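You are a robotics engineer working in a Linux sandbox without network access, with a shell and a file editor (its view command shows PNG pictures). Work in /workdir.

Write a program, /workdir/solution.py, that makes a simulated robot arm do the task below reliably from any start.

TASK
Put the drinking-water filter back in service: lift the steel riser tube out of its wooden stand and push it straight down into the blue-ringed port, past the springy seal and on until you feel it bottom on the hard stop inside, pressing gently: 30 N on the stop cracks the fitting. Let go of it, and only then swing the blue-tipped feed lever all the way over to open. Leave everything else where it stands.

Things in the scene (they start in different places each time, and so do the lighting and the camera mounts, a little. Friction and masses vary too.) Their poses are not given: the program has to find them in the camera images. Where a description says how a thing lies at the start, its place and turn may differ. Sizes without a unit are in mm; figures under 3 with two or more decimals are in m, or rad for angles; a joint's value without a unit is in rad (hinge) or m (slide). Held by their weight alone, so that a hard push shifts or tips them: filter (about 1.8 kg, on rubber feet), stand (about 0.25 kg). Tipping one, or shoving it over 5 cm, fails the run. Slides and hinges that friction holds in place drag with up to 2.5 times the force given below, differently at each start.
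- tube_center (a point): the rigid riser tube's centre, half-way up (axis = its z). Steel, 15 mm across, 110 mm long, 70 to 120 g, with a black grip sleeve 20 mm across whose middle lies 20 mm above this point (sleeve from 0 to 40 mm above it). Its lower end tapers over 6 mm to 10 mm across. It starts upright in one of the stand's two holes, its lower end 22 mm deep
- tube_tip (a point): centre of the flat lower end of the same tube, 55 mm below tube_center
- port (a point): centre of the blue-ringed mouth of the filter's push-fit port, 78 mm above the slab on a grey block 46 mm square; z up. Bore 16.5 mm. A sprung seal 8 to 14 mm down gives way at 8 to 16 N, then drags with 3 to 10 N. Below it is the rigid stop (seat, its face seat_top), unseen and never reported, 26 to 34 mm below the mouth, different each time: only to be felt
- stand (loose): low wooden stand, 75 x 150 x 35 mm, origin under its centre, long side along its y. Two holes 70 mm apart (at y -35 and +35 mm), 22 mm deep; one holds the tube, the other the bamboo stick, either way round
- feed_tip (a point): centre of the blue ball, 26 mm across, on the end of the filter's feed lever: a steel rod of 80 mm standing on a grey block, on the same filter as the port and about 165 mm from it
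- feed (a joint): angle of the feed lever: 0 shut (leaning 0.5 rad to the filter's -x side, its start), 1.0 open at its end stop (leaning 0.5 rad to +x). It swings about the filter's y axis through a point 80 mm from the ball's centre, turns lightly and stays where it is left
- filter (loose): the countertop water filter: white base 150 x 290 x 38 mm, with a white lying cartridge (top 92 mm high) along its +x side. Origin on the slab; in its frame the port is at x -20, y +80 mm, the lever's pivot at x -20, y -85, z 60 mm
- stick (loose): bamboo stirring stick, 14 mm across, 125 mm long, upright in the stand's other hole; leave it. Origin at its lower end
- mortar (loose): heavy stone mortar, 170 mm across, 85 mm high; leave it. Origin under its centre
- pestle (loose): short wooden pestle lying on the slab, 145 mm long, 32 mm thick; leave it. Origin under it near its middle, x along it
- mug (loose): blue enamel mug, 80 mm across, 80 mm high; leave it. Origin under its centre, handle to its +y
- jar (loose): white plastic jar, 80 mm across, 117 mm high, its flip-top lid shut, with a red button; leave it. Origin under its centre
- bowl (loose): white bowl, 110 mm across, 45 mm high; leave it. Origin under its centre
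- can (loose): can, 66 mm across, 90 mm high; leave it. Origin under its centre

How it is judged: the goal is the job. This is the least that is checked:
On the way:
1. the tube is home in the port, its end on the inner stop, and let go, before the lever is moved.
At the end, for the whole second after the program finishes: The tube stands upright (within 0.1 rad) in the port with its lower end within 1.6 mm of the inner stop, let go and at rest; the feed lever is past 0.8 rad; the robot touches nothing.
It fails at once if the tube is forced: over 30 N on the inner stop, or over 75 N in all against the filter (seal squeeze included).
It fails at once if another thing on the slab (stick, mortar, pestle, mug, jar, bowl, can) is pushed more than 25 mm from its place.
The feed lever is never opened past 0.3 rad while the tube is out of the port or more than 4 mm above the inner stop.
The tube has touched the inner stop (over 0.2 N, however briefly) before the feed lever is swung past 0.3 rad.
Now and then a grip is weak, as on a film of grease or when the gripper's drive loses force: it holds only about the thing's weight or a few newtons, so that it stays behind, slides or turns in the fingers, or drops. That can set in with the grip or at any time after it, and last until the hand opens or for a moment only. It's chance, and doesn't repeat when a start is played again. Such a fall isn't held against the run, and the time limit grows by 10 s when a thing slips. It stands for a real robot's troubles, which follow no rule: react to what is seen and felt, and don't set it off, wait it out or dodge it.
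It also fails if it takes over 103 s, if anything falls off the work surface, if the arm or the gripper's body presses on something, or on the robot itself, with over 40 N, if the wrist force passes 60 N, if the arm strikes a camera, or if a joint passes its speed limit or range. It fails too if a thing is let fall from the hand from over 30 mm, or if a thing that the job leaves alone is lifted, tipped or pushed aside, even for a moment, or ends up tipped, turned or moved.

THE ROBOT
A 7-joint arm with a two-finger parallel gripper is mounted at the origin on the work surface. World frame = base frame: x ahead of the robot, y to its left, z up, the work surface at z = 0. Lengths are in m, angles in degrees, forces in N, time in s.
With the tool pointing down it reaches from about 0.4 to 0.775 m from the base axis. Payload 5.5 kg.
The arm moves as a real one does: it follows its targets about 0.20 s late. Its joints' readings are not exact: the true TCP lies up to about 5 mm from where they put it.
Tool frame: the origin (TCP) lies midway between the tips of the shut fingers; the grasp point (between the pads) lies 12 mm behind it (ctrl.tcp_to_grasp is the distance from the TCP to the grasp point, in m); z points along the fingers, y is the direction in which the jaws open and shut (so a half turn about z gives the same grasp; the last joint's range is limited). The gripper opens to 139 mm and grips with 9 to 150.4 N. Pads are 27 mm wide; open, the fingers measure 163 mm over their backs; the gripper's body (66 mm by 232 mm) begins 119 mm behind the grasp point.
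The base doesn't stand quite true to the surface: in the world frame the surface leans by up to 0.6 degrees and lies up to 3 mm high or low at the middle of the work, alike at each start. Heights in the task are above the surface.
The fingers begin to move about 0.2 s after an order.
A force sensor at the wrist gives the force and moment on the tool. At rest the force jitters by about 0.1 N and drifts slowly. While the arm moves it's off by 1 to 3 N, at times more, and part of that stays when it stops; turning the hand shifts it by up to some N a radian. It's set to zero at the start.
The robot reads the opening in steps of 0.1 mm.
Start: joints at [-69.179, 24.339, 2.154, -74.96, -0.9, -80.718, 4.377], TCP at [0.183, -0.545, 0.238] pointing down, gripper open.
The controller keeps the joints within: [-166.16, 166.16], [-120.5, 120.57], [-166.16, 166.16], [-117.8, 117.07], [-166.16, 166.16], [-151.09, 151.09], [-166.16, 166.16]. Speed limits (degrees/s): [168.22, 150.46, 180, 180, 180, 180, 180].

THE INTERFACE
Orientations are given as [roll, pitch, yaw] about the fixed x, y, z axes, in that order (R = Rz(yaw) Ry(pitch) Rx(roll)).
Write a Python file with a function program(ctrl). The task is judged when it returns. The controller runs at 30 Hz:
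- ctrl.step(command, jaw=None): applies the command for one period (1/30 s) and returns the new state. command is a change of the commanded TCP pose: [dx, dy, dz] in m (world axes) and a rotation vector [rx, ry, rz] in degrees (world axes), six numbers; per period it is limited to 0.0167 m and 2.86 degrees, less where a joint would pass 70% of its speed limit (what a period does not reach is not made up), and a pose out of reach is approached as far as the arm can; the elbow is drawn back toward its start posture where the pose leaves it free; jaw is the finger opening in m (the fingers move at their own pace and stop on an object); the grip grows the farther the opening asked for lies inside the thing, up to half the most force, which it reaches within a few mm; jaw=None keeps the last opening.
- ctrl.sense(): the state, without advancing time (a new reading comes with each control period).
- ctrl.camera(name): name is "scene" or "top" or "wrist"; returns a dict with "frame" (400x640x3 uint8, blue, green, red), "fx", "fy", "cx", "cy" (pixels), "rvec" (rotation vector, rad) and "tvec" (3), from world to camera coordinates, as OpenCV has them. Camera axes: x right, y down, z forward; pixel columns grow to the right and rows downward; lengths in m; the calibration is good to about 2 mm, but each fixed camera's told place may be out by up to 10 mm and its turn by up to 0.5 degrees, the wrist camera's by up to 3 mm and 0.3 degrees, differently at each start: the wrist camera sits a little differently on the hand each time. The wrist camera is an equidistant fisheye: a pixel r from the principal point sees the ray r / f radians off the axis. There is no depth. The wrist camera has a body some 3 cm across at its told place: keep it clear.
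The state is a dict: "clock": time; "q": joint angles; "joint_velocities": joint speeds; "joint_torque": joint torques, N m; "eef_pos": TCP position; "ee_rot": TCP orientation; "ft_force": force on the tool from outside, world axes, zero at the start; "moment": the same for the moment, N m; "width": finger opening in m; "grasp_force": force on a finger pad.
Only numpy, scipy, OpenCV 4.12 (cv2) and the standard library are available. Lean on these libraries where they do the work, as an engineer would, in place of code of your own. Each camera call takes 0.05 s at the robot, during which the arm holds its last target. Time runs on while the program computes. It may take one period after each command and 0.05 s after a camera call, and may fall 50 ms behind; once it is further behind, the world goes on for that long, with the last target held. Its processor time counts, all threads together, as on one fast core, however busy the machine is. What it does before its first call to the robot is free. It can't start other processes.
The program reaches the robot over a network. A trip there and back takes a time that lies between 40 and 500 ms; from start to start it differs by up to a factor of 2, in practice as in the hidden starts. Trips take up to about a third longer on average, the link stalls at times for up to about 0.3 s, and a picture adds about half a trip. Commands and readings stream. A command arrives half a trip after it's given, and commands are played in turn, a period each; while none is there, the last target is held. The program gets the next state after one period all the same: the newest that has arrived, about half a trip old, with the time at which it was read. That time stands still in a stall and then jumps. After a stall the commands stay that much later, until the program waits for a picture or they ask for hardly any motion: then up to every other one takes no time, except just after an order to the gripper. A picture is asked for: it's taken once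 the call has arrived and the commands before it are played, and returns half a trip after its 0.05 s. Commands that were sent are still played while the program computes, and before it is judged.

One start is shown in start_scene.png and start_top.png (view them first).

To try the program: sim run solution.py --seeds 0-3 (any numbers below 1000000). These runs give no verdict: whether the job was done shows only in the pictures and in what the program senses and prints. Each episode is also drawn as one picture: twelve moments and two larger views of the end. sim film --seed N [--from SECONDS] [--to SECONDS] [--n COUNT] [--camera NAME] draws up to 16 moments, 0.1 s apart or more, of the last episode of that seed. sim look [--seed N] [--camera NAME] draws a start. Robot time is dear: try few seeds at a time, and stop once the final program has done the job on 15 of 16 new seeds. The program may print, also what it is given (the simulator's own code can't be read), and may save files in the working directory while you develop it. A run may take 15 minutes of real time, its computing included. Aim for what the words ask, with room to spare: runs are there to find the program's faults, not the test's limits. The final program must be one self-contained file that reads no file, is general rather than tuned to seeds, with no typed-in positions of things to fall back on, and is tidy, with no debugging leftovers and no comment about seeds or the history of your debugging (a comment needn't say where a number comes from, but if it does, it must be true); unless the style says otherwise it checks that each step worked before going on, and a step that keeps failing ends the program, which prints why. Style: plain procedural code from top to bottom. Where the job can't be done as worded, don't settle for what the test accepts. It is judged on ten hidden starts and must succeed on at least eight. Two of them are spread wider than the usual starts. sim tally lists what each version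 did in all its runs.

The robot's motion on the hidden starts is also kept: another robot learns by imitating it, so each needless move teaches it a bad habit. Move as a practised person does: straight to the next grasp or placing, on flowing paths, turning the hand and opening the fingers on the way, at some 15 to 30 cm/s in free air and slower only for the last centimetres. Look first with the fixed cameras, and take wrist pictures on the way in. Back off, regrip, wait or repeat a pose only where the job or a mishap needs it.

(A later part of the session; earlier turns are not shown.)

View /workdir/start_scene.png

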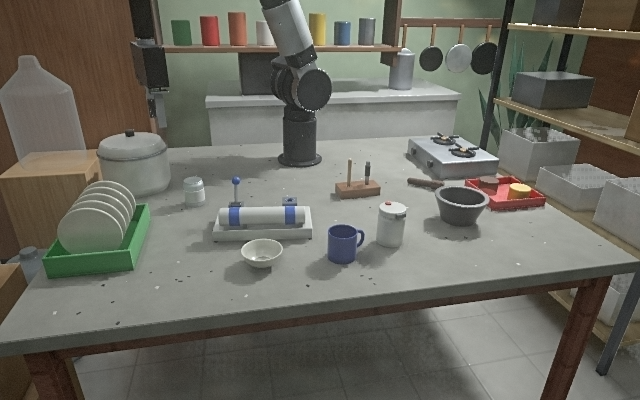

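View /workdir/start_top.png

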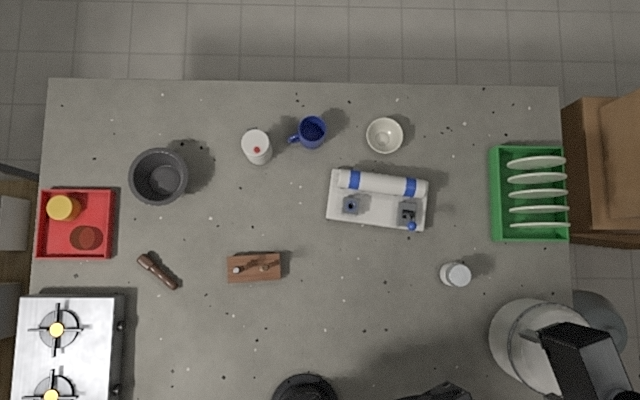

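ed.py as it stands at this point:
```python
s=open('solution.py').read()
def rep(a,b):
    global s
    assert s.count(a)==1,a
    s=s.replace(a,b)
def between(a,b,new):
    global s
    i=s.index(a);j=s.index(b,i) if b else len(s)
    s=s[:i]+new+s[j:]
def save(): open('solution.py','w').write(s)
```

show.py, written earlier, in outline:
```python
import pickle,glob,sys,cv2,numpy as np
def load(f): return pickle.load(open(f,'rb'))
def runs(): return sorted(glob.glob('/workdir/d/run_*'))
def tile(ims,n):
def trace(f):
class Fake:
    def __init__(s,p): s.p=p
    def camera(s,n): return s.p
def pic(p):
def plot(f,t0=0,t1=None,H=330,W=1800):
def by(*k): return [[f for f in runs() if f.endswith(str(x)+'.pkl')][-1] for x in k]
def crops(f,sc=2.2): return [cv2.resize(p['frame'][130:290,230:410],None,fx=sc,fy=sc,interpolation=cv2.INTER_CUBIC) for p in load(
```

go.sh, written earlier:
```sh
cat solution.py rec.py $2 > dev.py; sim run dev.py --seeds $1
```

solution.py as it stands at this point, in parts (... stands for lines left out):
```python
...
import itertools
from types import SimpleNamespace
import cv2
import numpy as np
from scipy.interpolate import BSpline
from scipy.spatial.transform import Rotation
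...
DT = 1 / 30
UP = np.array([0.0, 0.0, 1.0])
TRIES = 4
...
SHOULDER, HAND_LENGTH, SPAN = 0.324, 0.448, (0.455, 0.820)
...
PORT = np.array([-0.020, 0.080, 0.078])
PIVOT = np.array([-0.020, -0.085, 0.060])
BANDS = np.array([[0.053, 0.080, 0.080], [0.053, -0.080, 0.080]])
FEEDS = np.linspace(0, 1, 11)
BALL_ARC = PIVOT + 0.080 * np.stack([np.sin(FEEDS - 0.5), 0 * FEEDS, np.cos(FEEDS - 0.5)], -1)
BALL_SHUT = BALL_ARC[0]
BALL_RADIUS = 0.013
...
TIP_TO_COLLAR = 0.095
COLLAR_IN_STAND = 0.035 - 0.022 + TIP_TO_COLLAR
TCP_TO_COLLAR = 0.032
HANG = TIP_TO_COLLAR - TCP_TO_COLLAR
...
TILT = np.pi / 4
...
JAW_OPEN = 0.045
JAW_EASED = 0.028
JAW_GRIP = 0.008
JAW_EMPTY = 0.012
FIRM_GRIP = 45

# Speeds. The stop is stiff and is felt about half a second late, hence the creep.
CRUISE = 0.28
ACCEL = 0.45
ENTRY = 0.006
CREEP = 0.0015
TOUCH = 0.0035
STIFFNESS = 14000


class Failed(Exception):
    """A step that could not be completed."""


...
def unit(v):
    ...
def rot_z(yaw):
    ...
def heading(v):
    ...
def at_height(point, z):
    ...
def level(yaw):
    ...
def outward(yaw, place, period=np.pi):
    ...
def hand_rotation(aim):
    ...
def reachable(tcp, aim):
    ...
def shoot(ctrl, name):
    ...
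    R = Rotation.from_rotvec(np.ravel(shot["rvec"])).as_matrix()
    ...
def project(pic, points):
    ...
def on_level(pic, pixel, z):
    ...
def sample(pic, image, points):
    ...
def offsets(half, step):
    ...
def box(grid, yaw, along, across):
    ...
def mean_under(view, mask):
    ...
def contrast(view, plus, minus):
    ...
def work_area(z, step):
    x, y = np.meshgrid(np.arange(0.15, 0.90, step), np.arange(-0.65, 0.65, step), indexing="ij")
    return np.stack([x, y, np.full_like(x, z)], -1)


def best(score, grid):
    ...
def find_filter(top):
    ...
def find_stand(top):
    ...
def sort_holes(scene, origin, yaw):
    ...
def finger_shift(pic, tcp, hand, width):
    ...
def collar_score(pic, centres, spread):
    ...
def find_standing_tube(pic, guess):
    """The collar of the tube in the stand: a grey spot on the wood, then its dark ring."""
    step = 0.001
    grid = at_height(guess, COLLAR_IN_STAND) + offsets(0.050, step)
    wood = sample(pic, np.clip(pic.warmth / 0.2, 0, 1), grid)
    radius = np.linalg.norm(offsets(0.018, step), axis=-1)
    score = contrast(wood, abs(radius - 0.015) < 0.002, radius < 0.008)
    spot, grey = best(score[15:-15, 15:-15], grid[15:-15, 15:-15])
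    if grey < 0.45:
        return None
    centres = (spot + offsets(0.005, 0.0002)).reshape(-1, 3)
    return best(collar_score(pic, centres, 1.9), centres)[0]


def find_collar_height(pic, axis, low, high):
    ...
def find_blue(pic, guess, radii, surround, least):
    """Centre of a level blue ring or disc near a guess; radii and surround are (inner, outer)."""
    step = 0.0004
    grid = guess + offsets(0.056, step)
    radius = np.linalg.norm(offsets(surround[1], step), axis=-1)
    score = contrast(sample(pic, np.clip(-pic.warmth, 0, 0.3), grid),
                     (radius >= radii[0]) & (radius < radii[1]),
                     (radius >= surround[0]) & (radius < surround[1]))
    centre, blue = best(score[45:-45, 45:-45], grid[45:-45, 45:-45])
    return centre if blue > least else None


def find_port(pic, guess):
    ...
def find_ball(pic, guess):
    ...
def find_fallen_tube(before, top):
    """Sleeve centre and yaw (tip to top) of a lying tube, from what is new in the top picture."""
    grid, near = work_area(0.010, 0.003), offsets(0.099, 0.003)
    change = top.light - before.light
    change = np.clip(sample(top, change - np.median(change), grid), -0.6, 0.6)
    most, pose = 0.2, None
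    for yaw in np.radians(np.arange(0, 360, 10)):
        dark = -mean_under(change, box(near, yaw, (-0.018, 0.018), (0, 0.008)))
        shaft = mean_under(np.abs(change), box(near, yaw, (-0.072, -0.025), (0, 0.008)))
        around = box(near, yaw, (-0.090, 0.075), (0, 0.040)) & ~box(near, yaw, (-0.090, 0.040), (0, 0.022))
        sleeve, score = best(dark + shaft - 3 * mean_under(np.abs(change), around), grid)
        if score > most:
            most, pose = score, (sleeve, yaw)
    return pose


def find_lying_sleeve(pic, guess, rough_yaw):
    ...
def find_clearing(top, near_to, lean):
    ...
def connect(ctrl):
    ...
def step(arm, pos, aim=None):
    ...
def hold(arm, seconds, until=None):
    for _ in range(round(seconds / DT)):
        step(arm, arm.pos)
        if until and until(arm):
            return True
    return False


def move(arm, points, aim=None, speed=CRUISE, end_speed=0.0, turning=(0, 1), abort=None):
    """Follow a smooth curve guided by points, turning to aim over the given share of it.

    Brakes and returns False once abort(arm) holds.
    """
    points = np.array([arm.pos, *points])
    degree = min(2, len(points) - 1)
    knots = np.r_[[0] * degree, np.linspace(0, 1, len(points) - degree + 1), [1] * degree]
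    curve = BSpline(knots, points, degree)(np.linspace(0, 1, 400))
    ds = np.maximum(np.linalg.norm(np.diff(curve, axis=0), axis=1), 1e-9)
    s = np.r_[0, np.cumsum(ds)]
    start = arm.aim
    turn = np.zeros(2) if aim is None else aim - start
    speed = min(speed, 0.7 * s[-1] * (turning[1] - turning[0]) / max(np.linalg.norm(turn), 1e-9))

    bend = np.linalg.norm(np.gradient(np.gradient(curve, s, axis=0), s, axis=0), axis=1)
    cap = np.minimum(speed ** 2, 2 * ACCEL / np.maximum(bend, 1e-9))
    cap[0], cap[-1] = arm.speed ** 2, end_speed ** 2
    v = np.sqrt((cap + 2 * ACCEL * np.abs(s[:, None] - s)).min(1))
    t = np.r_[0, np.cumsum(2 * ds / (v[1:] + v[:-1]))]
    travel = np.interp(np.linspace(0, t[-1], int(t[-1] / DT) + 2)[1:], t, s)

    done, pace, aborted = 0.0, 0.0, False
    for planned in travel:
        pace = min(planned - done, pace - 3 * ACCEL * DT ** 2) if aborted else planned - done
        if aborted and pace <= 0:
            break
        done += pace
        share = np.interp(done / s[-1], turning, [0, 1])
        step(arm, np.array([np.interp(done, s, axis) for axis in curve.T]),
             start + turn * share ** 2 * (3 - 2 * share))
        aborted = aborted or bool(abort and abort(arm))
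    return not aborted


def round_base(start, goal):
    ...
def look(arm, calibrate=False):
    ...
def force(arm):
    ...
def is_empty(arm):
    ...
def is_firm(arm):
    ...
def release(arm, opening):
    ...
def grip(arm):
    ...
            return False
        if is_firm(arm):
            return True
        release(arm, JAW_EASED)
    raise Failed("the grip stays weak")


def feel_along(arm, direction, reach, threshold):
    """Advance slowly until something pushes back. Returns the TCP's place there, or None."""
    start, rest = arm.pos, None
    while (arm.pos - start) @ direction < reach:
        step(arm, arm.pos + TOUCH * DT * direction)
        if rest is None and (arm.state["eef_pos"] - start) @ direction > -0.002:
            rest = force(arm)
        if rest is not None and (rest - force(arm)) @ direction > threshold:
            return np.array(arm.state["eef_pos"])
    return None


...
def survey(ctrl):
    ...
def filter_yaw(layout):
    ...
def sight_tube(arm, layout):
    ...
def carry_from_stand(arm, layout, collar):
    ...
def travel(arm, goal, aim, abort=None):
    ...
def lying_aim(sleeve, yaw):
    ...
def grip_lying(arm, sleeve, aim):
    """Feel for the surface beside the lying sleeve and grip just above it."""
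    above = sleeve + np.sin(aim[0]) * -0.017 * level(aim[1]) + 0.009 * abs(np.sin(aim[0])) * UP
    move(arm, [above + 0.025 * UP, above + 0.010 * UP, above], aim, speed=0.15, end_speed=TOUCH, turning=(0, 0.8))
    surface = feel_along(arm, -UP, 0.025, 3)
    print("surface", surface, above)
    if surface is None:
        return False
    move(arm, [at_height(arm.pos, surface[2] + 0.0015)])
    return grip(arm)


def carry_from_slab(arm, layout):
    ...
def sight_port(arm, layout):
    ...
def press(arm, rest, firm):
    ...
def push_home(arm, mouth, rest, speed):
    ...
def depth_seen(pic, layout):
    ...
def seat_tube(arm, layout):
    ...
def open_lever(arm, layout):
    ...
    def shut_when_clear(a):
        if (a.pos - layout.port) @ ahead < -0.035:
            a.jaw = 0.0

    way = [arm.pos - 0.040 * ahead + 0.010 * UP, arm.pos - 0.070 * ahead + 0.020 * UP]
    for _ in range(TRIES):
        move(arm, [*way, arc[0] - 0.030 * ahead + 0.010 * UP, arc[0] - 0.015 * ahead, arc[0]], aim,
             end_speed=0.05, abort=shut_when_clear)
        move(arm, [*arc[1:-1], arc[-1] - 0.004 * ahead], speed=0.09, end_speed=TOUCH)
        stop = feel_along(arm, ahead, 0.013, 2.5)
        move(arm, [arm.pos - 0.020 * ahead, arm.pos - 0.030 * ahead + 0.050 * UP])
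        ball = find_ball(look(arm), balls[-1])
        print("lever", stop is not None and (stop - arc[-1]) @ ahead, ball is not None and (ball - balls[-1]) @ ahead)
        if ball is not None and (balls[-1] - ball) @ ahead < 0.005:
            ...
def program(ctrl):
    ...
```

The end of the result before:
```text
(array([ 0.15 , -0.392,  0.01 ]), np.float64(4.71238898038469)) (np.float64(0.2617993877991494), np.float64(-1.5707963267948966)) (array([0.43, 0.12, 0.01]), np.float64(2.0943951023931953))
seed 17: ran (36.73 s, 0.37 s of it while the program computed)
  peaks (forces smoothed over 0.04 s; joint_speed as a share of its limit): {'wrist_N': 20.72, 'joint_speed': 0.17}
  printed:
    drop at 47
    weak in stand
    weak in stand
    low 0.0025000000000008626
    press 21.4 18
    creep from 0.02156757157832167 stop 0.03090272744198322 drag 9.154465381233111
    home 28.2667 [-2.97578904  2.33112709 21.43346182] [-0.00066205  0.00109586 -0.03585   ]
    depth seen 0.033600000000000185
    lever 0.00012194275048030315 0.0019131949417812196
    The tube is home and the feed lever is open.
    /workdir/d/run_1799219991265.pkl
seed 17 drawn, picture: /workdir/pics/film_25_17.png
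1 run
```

```bash
cd /workdir; python3 - <<'E'
from ed import *
rep("np.arange(0.15, 0.90, step)","np.arange(0.10, 0.90, step)")
rep("best(dark + shaft - 3 * mean_under(np.abs(change), around), grid)","best((dark + shaft - 3 * mean_under(np.abs(change), around))[20:], grid[20:])")
save()
E
python3 -c "
from show import *
import solution as S
T=[pic(p) for p in load(by(863013)[0])['pics'] if p['name']=='top'];r=S.find_fallen_tube(*T);print(r,S.lying_aim(*r),S.find_fallen_tube(T[0],T[0]))"
cat > inj.py <<'E'

# dev only: let the tube go during the carry
_step=_Rec.step
def _inj(s,cmd,jaw=None):
    if not hasattr(s,'n'): s.n=0
    st=s.log[-1][2] if s.log else None
    if st is not None and (s.n or (st['grasp_force']>10 and st['eef_pos'][2]>0.105)): s.n+=1
    if WHEN<=s.n<WHEN+10: jaw=0.0215
    return _step(s,cmd,jaw)
_Rec.step=_inj
WHEN=6
E
sh go.sh 17 inj.py
```

```text
seed 17: ran (74.71 s, 2.42 s of it while the program computed)
  peaks (forces smoothed over 0.04 s; joint_speed as a share of its limit): {'wrist_N': 39.7, 'joint_speed': 0.57}
  printed:
    The tube slipped out of the fingers.
    fallen (array([ 0.538, -0.035,  0.01 ]), np.float64(4.886921905584122))
    close (array([ 0.55  , -0.0455,  0.01  ]), np.float64(4.886921905584122)) (np.float64(0.0), np.float64(-1.3962634015954638))
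    surface [ 0.5500854  -0.04581955 -0.00100589] [ 0.55   -0.0455  0.01  ]
    clearing [ 0.44 -0.09  0.01] -2.0943951023931953 27.325
    surface [ 0.44606359 -0.07992183  0.00653101] [ 0.44601041 -0.07958967  0.01636396]
    low -0.0025999999999990475
    press 18.1 18
    creep from 0.0235 stop 0.03287935889817614 drag 8.887303125261903
    home 62.0583 [-0.93834211  2.66997175 18.05766913] [ 4.17442586e-06  9.60168983e-04 -4.23500000e-02]
    depth seen 0.029100000000000265
    lever 0.002265482624162594 0.00330909614508956
    The tube is home and the feed lever is open.
    /workdir/d/run_1799220107229.pkl
seed 17 drawn, picture: /workdir/pics/film_26_17.png
1 run
Traceback (most recent call last):
  File "<string>", line 4, in <module>
    T=[pic(p) for p in load(by(863013)[0])['pics'] if p['name']=='top'];r=S.find_fallen_tube(*T);print(r,S.lying_aim(*r),S.find_fallen_tube(T[0],T[0]))
                                                                                                         ~~~~~~~~~~~^^^^
  File "/workdir/solution.py", line 547, in lying_aim
    raise Failed("the fallen tube is out of reach")
solution.Failed: the fallen tube is out of reach
```

```bash
cd /workdir; python3 -c "
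from show import *
import solution as S
T=[pic(p) for p in load(by(863013)[0])['pics'] if p['name']=='top'];r=S.find_fallen_tube(*T);print(r,S.find_fallen_tube(T[0],T[0]))
f=runs()[-1];P=load(f)['pics']
cv2.imwrite('m.png',np.vstack([tile([p['frame'] for p in P if p['name']=='wrist'][-6:],3),plot(f,0,38,W=1920),plot(f,38,W=1920)]))
Q=np.array([l[2]['q'] for l in load(f)['log']]);print(Q.min(0),Q.max(0))"; sim film --seed 17 --from 19 --to 48 --n 16 --camera scene
```

View /workdir/m.png

```text
(array([ 0.214, -0.02 ,  0.01 ]), np.float64(4.1887902047863905)) None
[ -69.18198052    4.09182466  -16.08333779 -113.79489893  -42.55091071
  -87.84258731  -19.97394066] [ 25.38394983  51.44033028  21.77329759 -62.90539861  46.89454569
 -41.21979793 135.62724666]
picture: /workdir/pics/part_1_17.png
```

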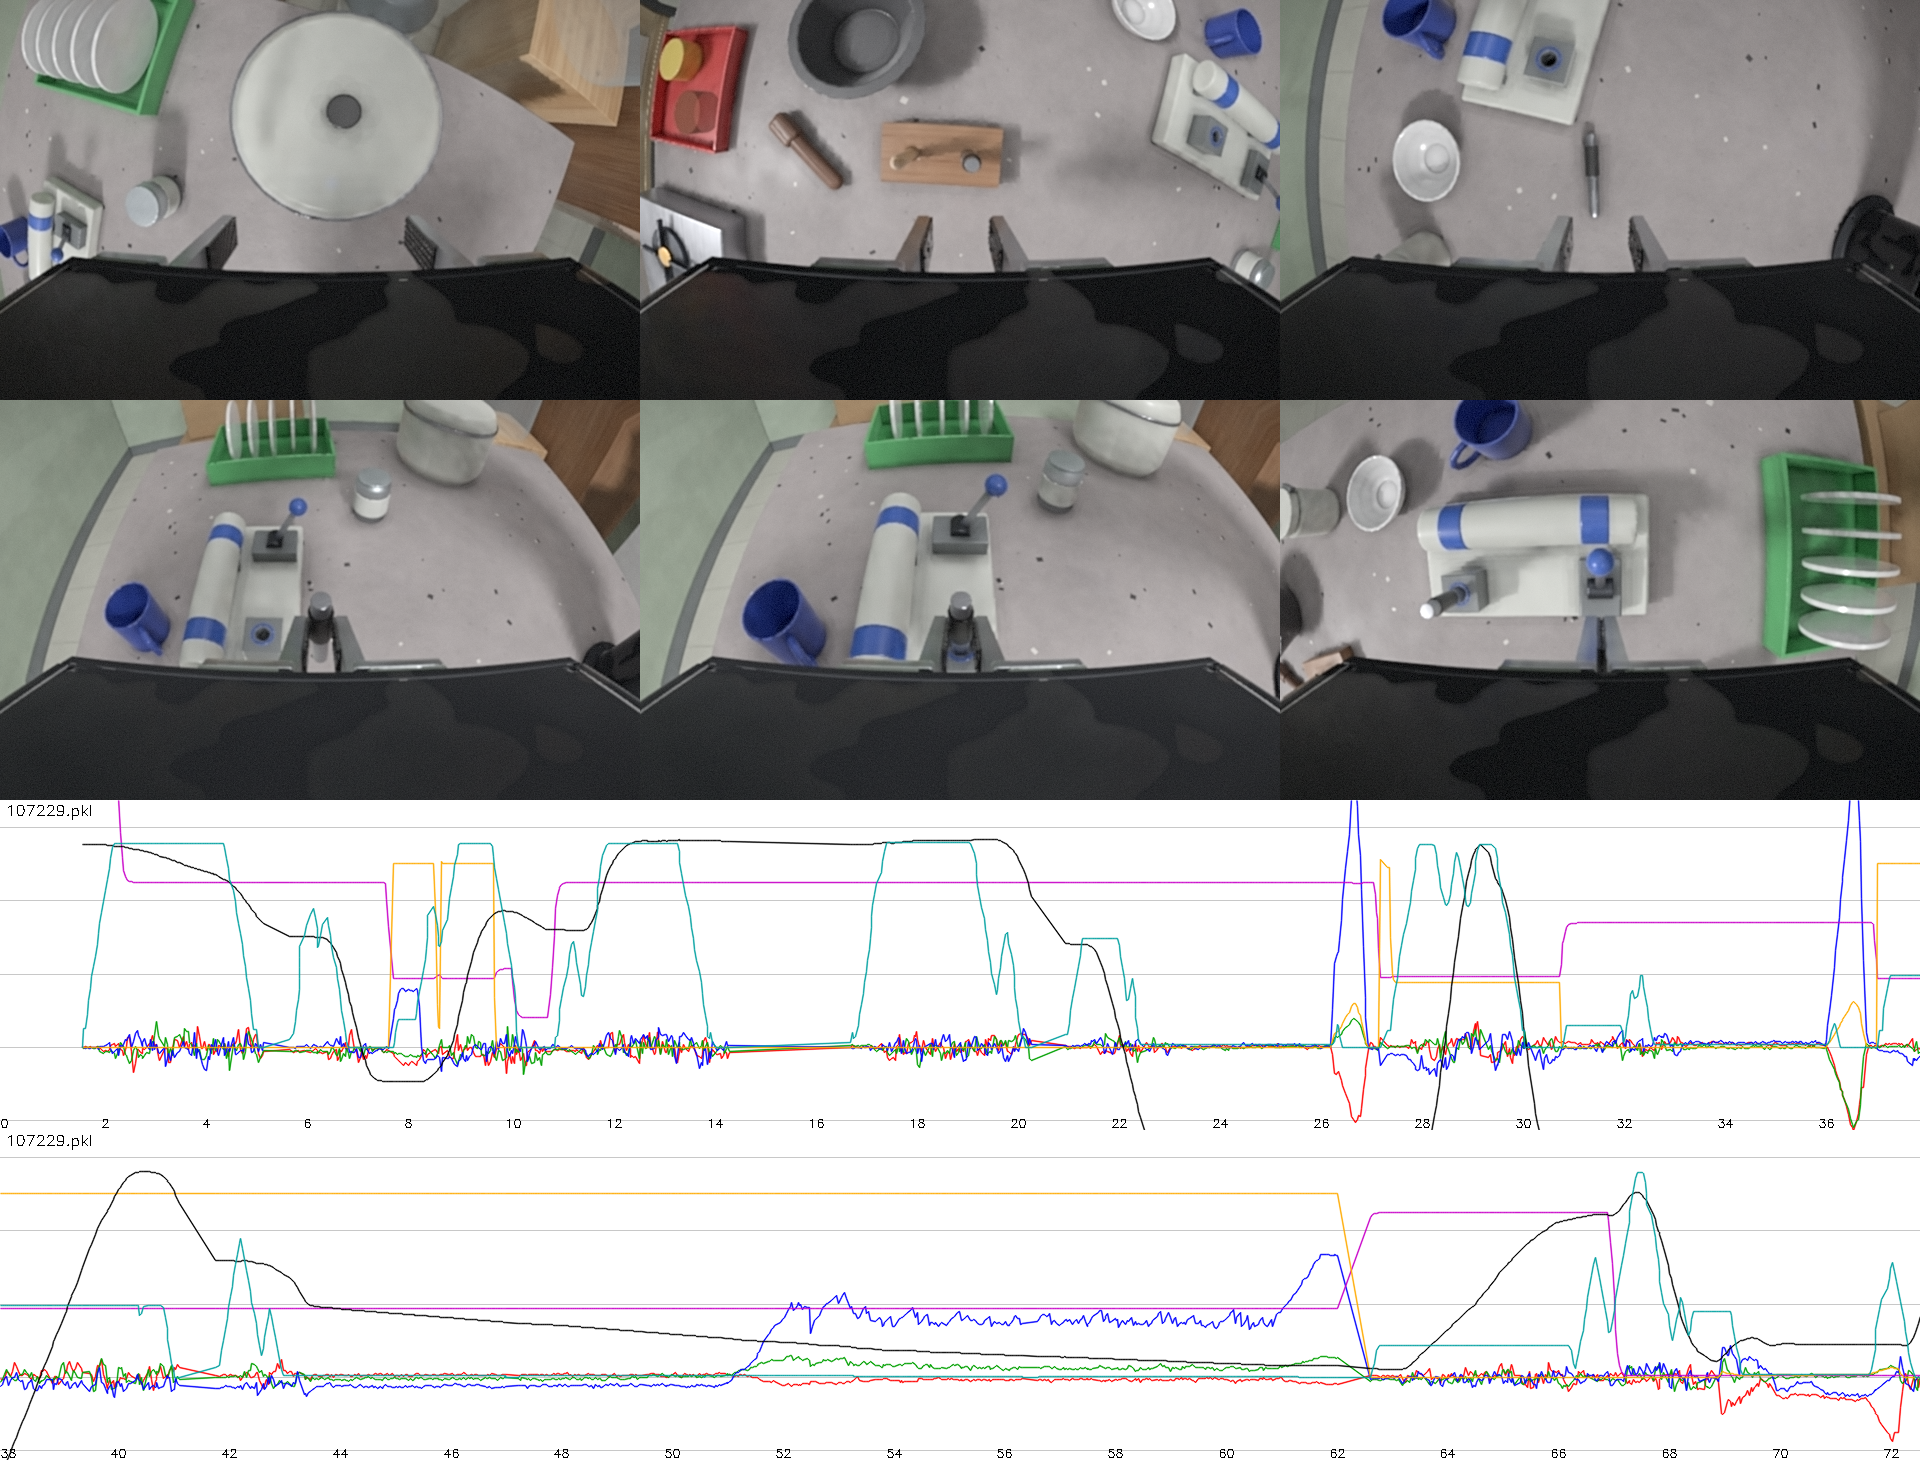

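```bash
cd /workdir; cat > marg.py <<'E'
from show import *
import solution as S
log=[];ob=S.best
def b(score,grid):
    r=ob(score,grid);log.append(round(float(r[1]),2));return r
S.best=b
for f in runs()[int(sys.argv[1]):]:
    P=load(f)['pics'];top=pic(P[0]);fo,fy=S.find_filter(top);log.clear();so,sy=S.find_stand(top);st=max(log);H=S.sort_holes(pic(P[1]),so,sy)
    W=[p for p in P if p['name']=='wrist'];log.clear()
    c=S.find_standing_tube(pic(W[1]),H[0]);a=log[:];log.clear();S.find_standing_tube(pic(W[1]),H[1]);o=log[:];log.clear()
    g=fo+S.rot_z(fy)@S.PORT;p=S.find_port(pic(W[2]),g);S.find_ball(pic(W[2]),fo+S.rot_z(fy)@S.BALL_SHUT);pb=log[:];log.clear()
    e=S.find_standing_tube(pic(W[2]),H[0])
    print(f[-10:],'stand',st,so[:2].round(2),round(np.degrees(sy)),'tube',a,None if c is None else np.linalg.norm((c-H[0])[:2]).round(3),'other',o,'port/ball',pb,None if p is None else np.linalg.norm(p-g).round(3),g[:2].round(2),round(np.degrees(fy)),'empty',log,e is not None)
E
python3 marg.py 4
```

```text
014612.pkl stand 0.8 [0.34 0.27] -24 tube [0.9, 0.54] 0.001 other [0.29] port/ball [0.11, 0.2] 0.006 [ 0.62 -0.08] -8 empty [0.0] False
024000.pkl stand 0.77 [0.48 0.23] -30 tube [0.86, 0.5] 0.009 other [0.22] port/ball [0.09, 0.21] 0.011 [ 0.65 -0.06] -15 empty [0.0] False
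028696.pkl stand 0.73 [0.48 0.31] 18 tube [0.94, 0.54] 0.003 other [0.35] port/ball [0.11, 0.2] 0.005 [ 0.55 -0.15] -10 empty [0.31] False
035128.pkl stand 0.75 [0.61 0.18] -36 tube [0.91, 0.82] 0.004 other [0.28] port/ball [0.09, 0.21] 0.002 [ 0.55 -0.02] -4 empty [0.26] False
373700.pkl stand 0.8 [0.54 0.06] -6 tube [0.92, 0.57] 0.006 other [0.29] port/ball [0.11, 0.21] 0.005 [ 0.64 -0.03] -12 empty [0.46, 0.04] True
377534.pkl stand 0.8 [0.56 0.17] 0 tube [0.86, 0.42] 0.012 other [0.24] port/ball [0.08, 0.19] 0.016 [ 0.59 -0.06] 9 empty [0.24] False
379592.pkl stand 0.81 [0.37 0.34] 0 tube [0.95, 0.55] 0.011 other [0.37] port/ball [0.12, 0.22] 0.007 [ 0.53 -0.19] -16 empty [0.0] False
381000.pkl stand 0.74 [0.49 0.15] 0 tube [0.83, 0.6] 0.005 other [0.25] port/ball [0.1, 0.21] 0.005 [ 0.51 -0.14] 9 empty [0.15] False
409318.pkl stand 0.67 [0.58 0.32] -24 tube [0.87, 0.37] 0.015 other [0.24] port/ball [0.09, 0.19] 0.02 [ 0.5  -0.03] -9 empty [0.33] False
412842.pkl stand 0.77 [0.5  0.26] -18 tube [0.96, 0.55] 0.009 other [0.28] port/ball [0.11, 0.19] 0.01 [0.49 0.05] -12 empty [0.29] False
419481.pkl stand 0.71 [0.63 0.28] 12 tube [0.81, 0.49] 0.015 other [0.22] port/ball [0.09, 0.2] 0.013 [ 0.4  -0.16] 12 empty [0.11] False
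420501.pkl stand 0.76 [0.6  0.17] -18 tube [0.92, 0.48] 0.007 other [0.26] port/ball [0.1, 0.19] 0.006 [ 0.63 -0.06] -16 empty [0.29] False
513243.pkl stand 0.78 [0.62 0.18] 18 tube [0.92, 0.59] 0.013 other [0.25] port/ball [0.07, 0.13] 0.004 [ 0.57 -0.02] -6 empty [0.22] False
514139.pkl stand 0.68 [0.48 0.23] 12 tube [0.87, 0.55] 0.016 other [0.24] port/ball [0.07, 0.16] 0.016 [ 0.61 -0.14] -5 empty [0.18] False
515919.pkl stand 0.85 [0.57 0.13] 0 tube [0.87, 0.55] 0.015 other [0.28] port/ball [0.08, 0.01] 0.016 [ 0.45 -0.13] -16 empty [0.27] False
521572.pkl stand 0.8 [0.44 0.1 ] 12 tube [0.92, 0.56] 0.008 other [0.28] port/ball [0.1, 0.17] 0.013 [ 0.48 -0.09] -15 empty [0.36] False
831482.pkl stand 0.68 [0.48 0.23] 12 tube [0.87, 0.51] 0.016 other [0.24] port/ball [0.06, 0.13] 0.016 [ 0.61 -0.14] -5 empty [0.85, 0.53] True
863013.pkl stand 0.85 [0.57 0.13] 0 tube [0.87, 0.54] 0.015 other [0.28] port/ball [0.1, 0.21] 0.016 [ 0.45 -0.13] -16 empty [0.24] False
991265.pkl stand 0.68 [0.48 0.23] 12 tube [0.87, 0.58] 0.016 other [0.24] port/ball [0.1, 0.21] 0.017 [ 0.61 -0.14] -5 empty [0.11] False
107229.pkl stand 0.68 [0.48 0.23] 12 tube [0.87, 0.57] 0.016 other [0.24] port/ball [0.11, 0.0] 0.017 [ 0.61 -0.14] -5 empty [0.0] False
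```

```bash
cd /workdir; python3 - <<'E'
from ed import *
rep("    return best(collar_score(pic, centres, 1.9), centres)[0]\n","    collar, dark = best(collar_score(pic, centres, 1.9), centres)\n    return collar if dark > 0.15 else None\n")
rep("offsets(0.056, step)","offsets(0.047, step)")
rep("""    ds = np.maximum(""","""    if arm.aim[0] == 0 and (aim is None or aim[0] == 0):
        lift_into_reach(curve)
    ds = np.maximum(""")
rep("def move(arm,",'''def lift_into_reach(curve):
    """Raise the upright hand's path where it comes so near the base that the elbow cannot fold."""
    wrist = curve + (HAND_LENGTH - SHOULDER) * UP
    least = min(SPAN[0], *np.linalg.norm(wrist[[0, -1]], axis=1))
    needed = np.sqrt(np.maximum(least ** 2 - wrist[:, 0] ** 2 - wrist[:, 1] ** 2, 0))
    curve[:, 2] += np.maximum(needed - wrist[:, 2], 0)


def move(arm,''')
rep("def feel_along(arm, direction, reach, threshold):","def feel_along(arm, direction, speed, reach):")
rep("arm.pos + TOUCH * DT * direction","arm.pos + speed * DT * direction")
rep("@ direction > threshold","@ direction > 2.5")
rep("TOUCH = 0.0035\n","TOUCH_LEVER = 0.0035\nTOUCH_SLAB = 0.002\n")
rep("speed=0.15, end_speed=TOUCH,","speed=0.15, end_speed=TOUCH_SLAB,")
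rep("feel_along(arm, -UP, 0.025, 3)","feel_along(arm, -UP, TOUCH_SLAB, 0.020)")
rep("speed=0.09, end_speed=TOUCH)","speed=0.09, end_speed=TOUCH_LEVER)")
rep("feel_along(arm, ahead, 0.013, 2.5)","feel_along(arm, ahead, TOUCH_LEVER, 0.013)")
rep("sleeve + np.sin(aim[0]) * -0.017 * level(aim[1]) + 0.009 * abs(np.sin(aim[0])) * UP","sleeve - 0.017 * np.sin(aim[0]) * level(aim[1]) + (0.010 * abs(np.sin(aim[0])) - 0.004) * UP")
rep("(balls[-1] - ball) @ ahead < 0.005","np.linalg.norm(ball - balls[-1]) < 0.007")
save()
E
cat > inj_port.py <<'E'

# dev only: lose the grip at a given depth in the port, until the hand is opened
_step=_Rec.step
def _inj(s,cmd,jaw=None):
    if not hasattr(s,'n'): s.n=0
    st=s.log[-1][2] if s.log else None
    if st is not None and s.n==0 and st['grasp_force']>10 and st['eef_pos'][2]>0.17: s.n=1
    if s.n==1 and st['eef_pos'][2]<0.141-DEPTH: s.n=2
    if s.n==2:
        if jaw>0.022: s.n=3
        else: jaw=0.0203
    return _step(s,cmd,jaw)
_Rec.step=_inj
E
(cat inj_port.py; echo DEPTH=0.006) > x.py; sh go.sh 20 x.py; (cat inj_port.py; echo DEPTH=0.019) > x.py; sh go.sh 21 x.py
cat > x.py <<'E'
_sp=sight_port
def sight_port(arm,layout):
    tip,sure=_sp(arm,layout); return tip+0.0065*level(arm.aim[1]),False
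E
sh go.sh 22 x.py; python3 -c "
from show import *
F=runs()[-3:]
cv2.imwrite('m.png',np.vstack([plot(f,8) for f in F]+[cv2.resize(tile(crops(F[0])[1:4]+crops(F[1])[1:4],6),(1800,266))]))"
```

View /workdir/m.png

```text
seed 20: ran (40.94 s, 0.7 s of it while the program computed)
  peaks (forces smoothed over 0.04 s; joint_speed as a share of its limit): {'wrist_N': 18.97, 'joint_speed': 0.18}
  printed:
    low 0.0025000000000008626
    slipped 15.3083 [0.07268324 0.13710569 0.71922063] [ 0.       0.      -0.02665]
    depth seen 0.016500000000000486
    press 8.8 18
    press 10.2 18
    press 10.3 18
    press 10.8 18
    press 12.7 18
    press 6.3 18
    press 9.1 18
    press 11.3 18
    press 12.2 18
    press 12.4 18
    press 12.5 18
    press 11.5 18
    press 9.5 18
    press 19.1 18
    creep from 0.0235 stop 0.027550252878742826 drag 9.537029779698535
    home 32.7083 [-2.5673901   3.32789582 19.05684   ] [-0.00049152  0.00011768 -0.0332    ]
    depth seen 0.02820000000000028
    lever 0.0008680250757150742 0.00040081400990162356
    The tube is home and the feed lever is open.
    /workdir/d/run_1799220398083.pkl
seed 20 drawn, picture: /workdir/pics/film_27_20.png
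1 run
seed 21: ran (37.61 s, 0.87 s of it while the program computed)
  peaks (forces smoothed over 0.04 s; joint_speed as a share of its limit): {'wrist_N': 21.0, 'joint_speed': 0.17}
  printed:
    low 0.002200000000000868
    slipped 18.0167 [-6.28428264e-01  6.14529718e-03  8.20565556e+00] [-0.00015259  0.00017472 -0.0265    ]
    depth seen 0.02490000000000034
    press 10.4 18
    press 10.9 18
    press 10.9 18
    press 9.6 18
    press 10.2 18
    press 9.5 18
    press 9.6 18
    press 11.0 18
    press 9.4 18
    press 21.5 18.1
    creep from 0.0235 stop 0.030992961991241186 drag 10.116663931641316
    home 29.725 [-3.05103062  1.84535555 21.50071173] [-0.00039749  0.00034327 -0.03565   ]
    depth seen 0.031200000000000228
    lever 0.00018114743005620445 0.00028359828828292957
    The tube is home and the feed lever is open.
    /workdir/d/run_1799220437564.pkl
seed 21 drawn, picture: /workdir/pics/film_28_21.png
1 run
seed 22: ran (38.28 s, 0.26 s of it while the program computed)
  peaks (forces smoothed over 0.04 s; joint_speed as a share of its limit): {'wrist_N': 19.17, 'joint_speed': 0.17}
  printed:
    low 0.0037000000000008415
    blocked 14.35 [-1.15212564  1.04854887 10.2221177 ] [ 0.00000000e+00  4.14381032e-07 -9.00000000e-03]
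    press 20.6 19.0
    creep from 0.021354625447343088 stop 0.026811180499747622 drag 10.974553655356061
    home 30.4667 [-0.67097094  2.08938264 20.59394758] [ 0.00521807  0.00095137 -0.03525   ]
    depth seen 0.030600000000000238
    lever 0.0008179159608489891 -0.0004291868187435599
    The tube is home and the feed lever is open.
    /workdir/d/run_1799220476972.pkl
seed 22 drawn, picture: /workdir/pics/film_29_22.png
1 run
```

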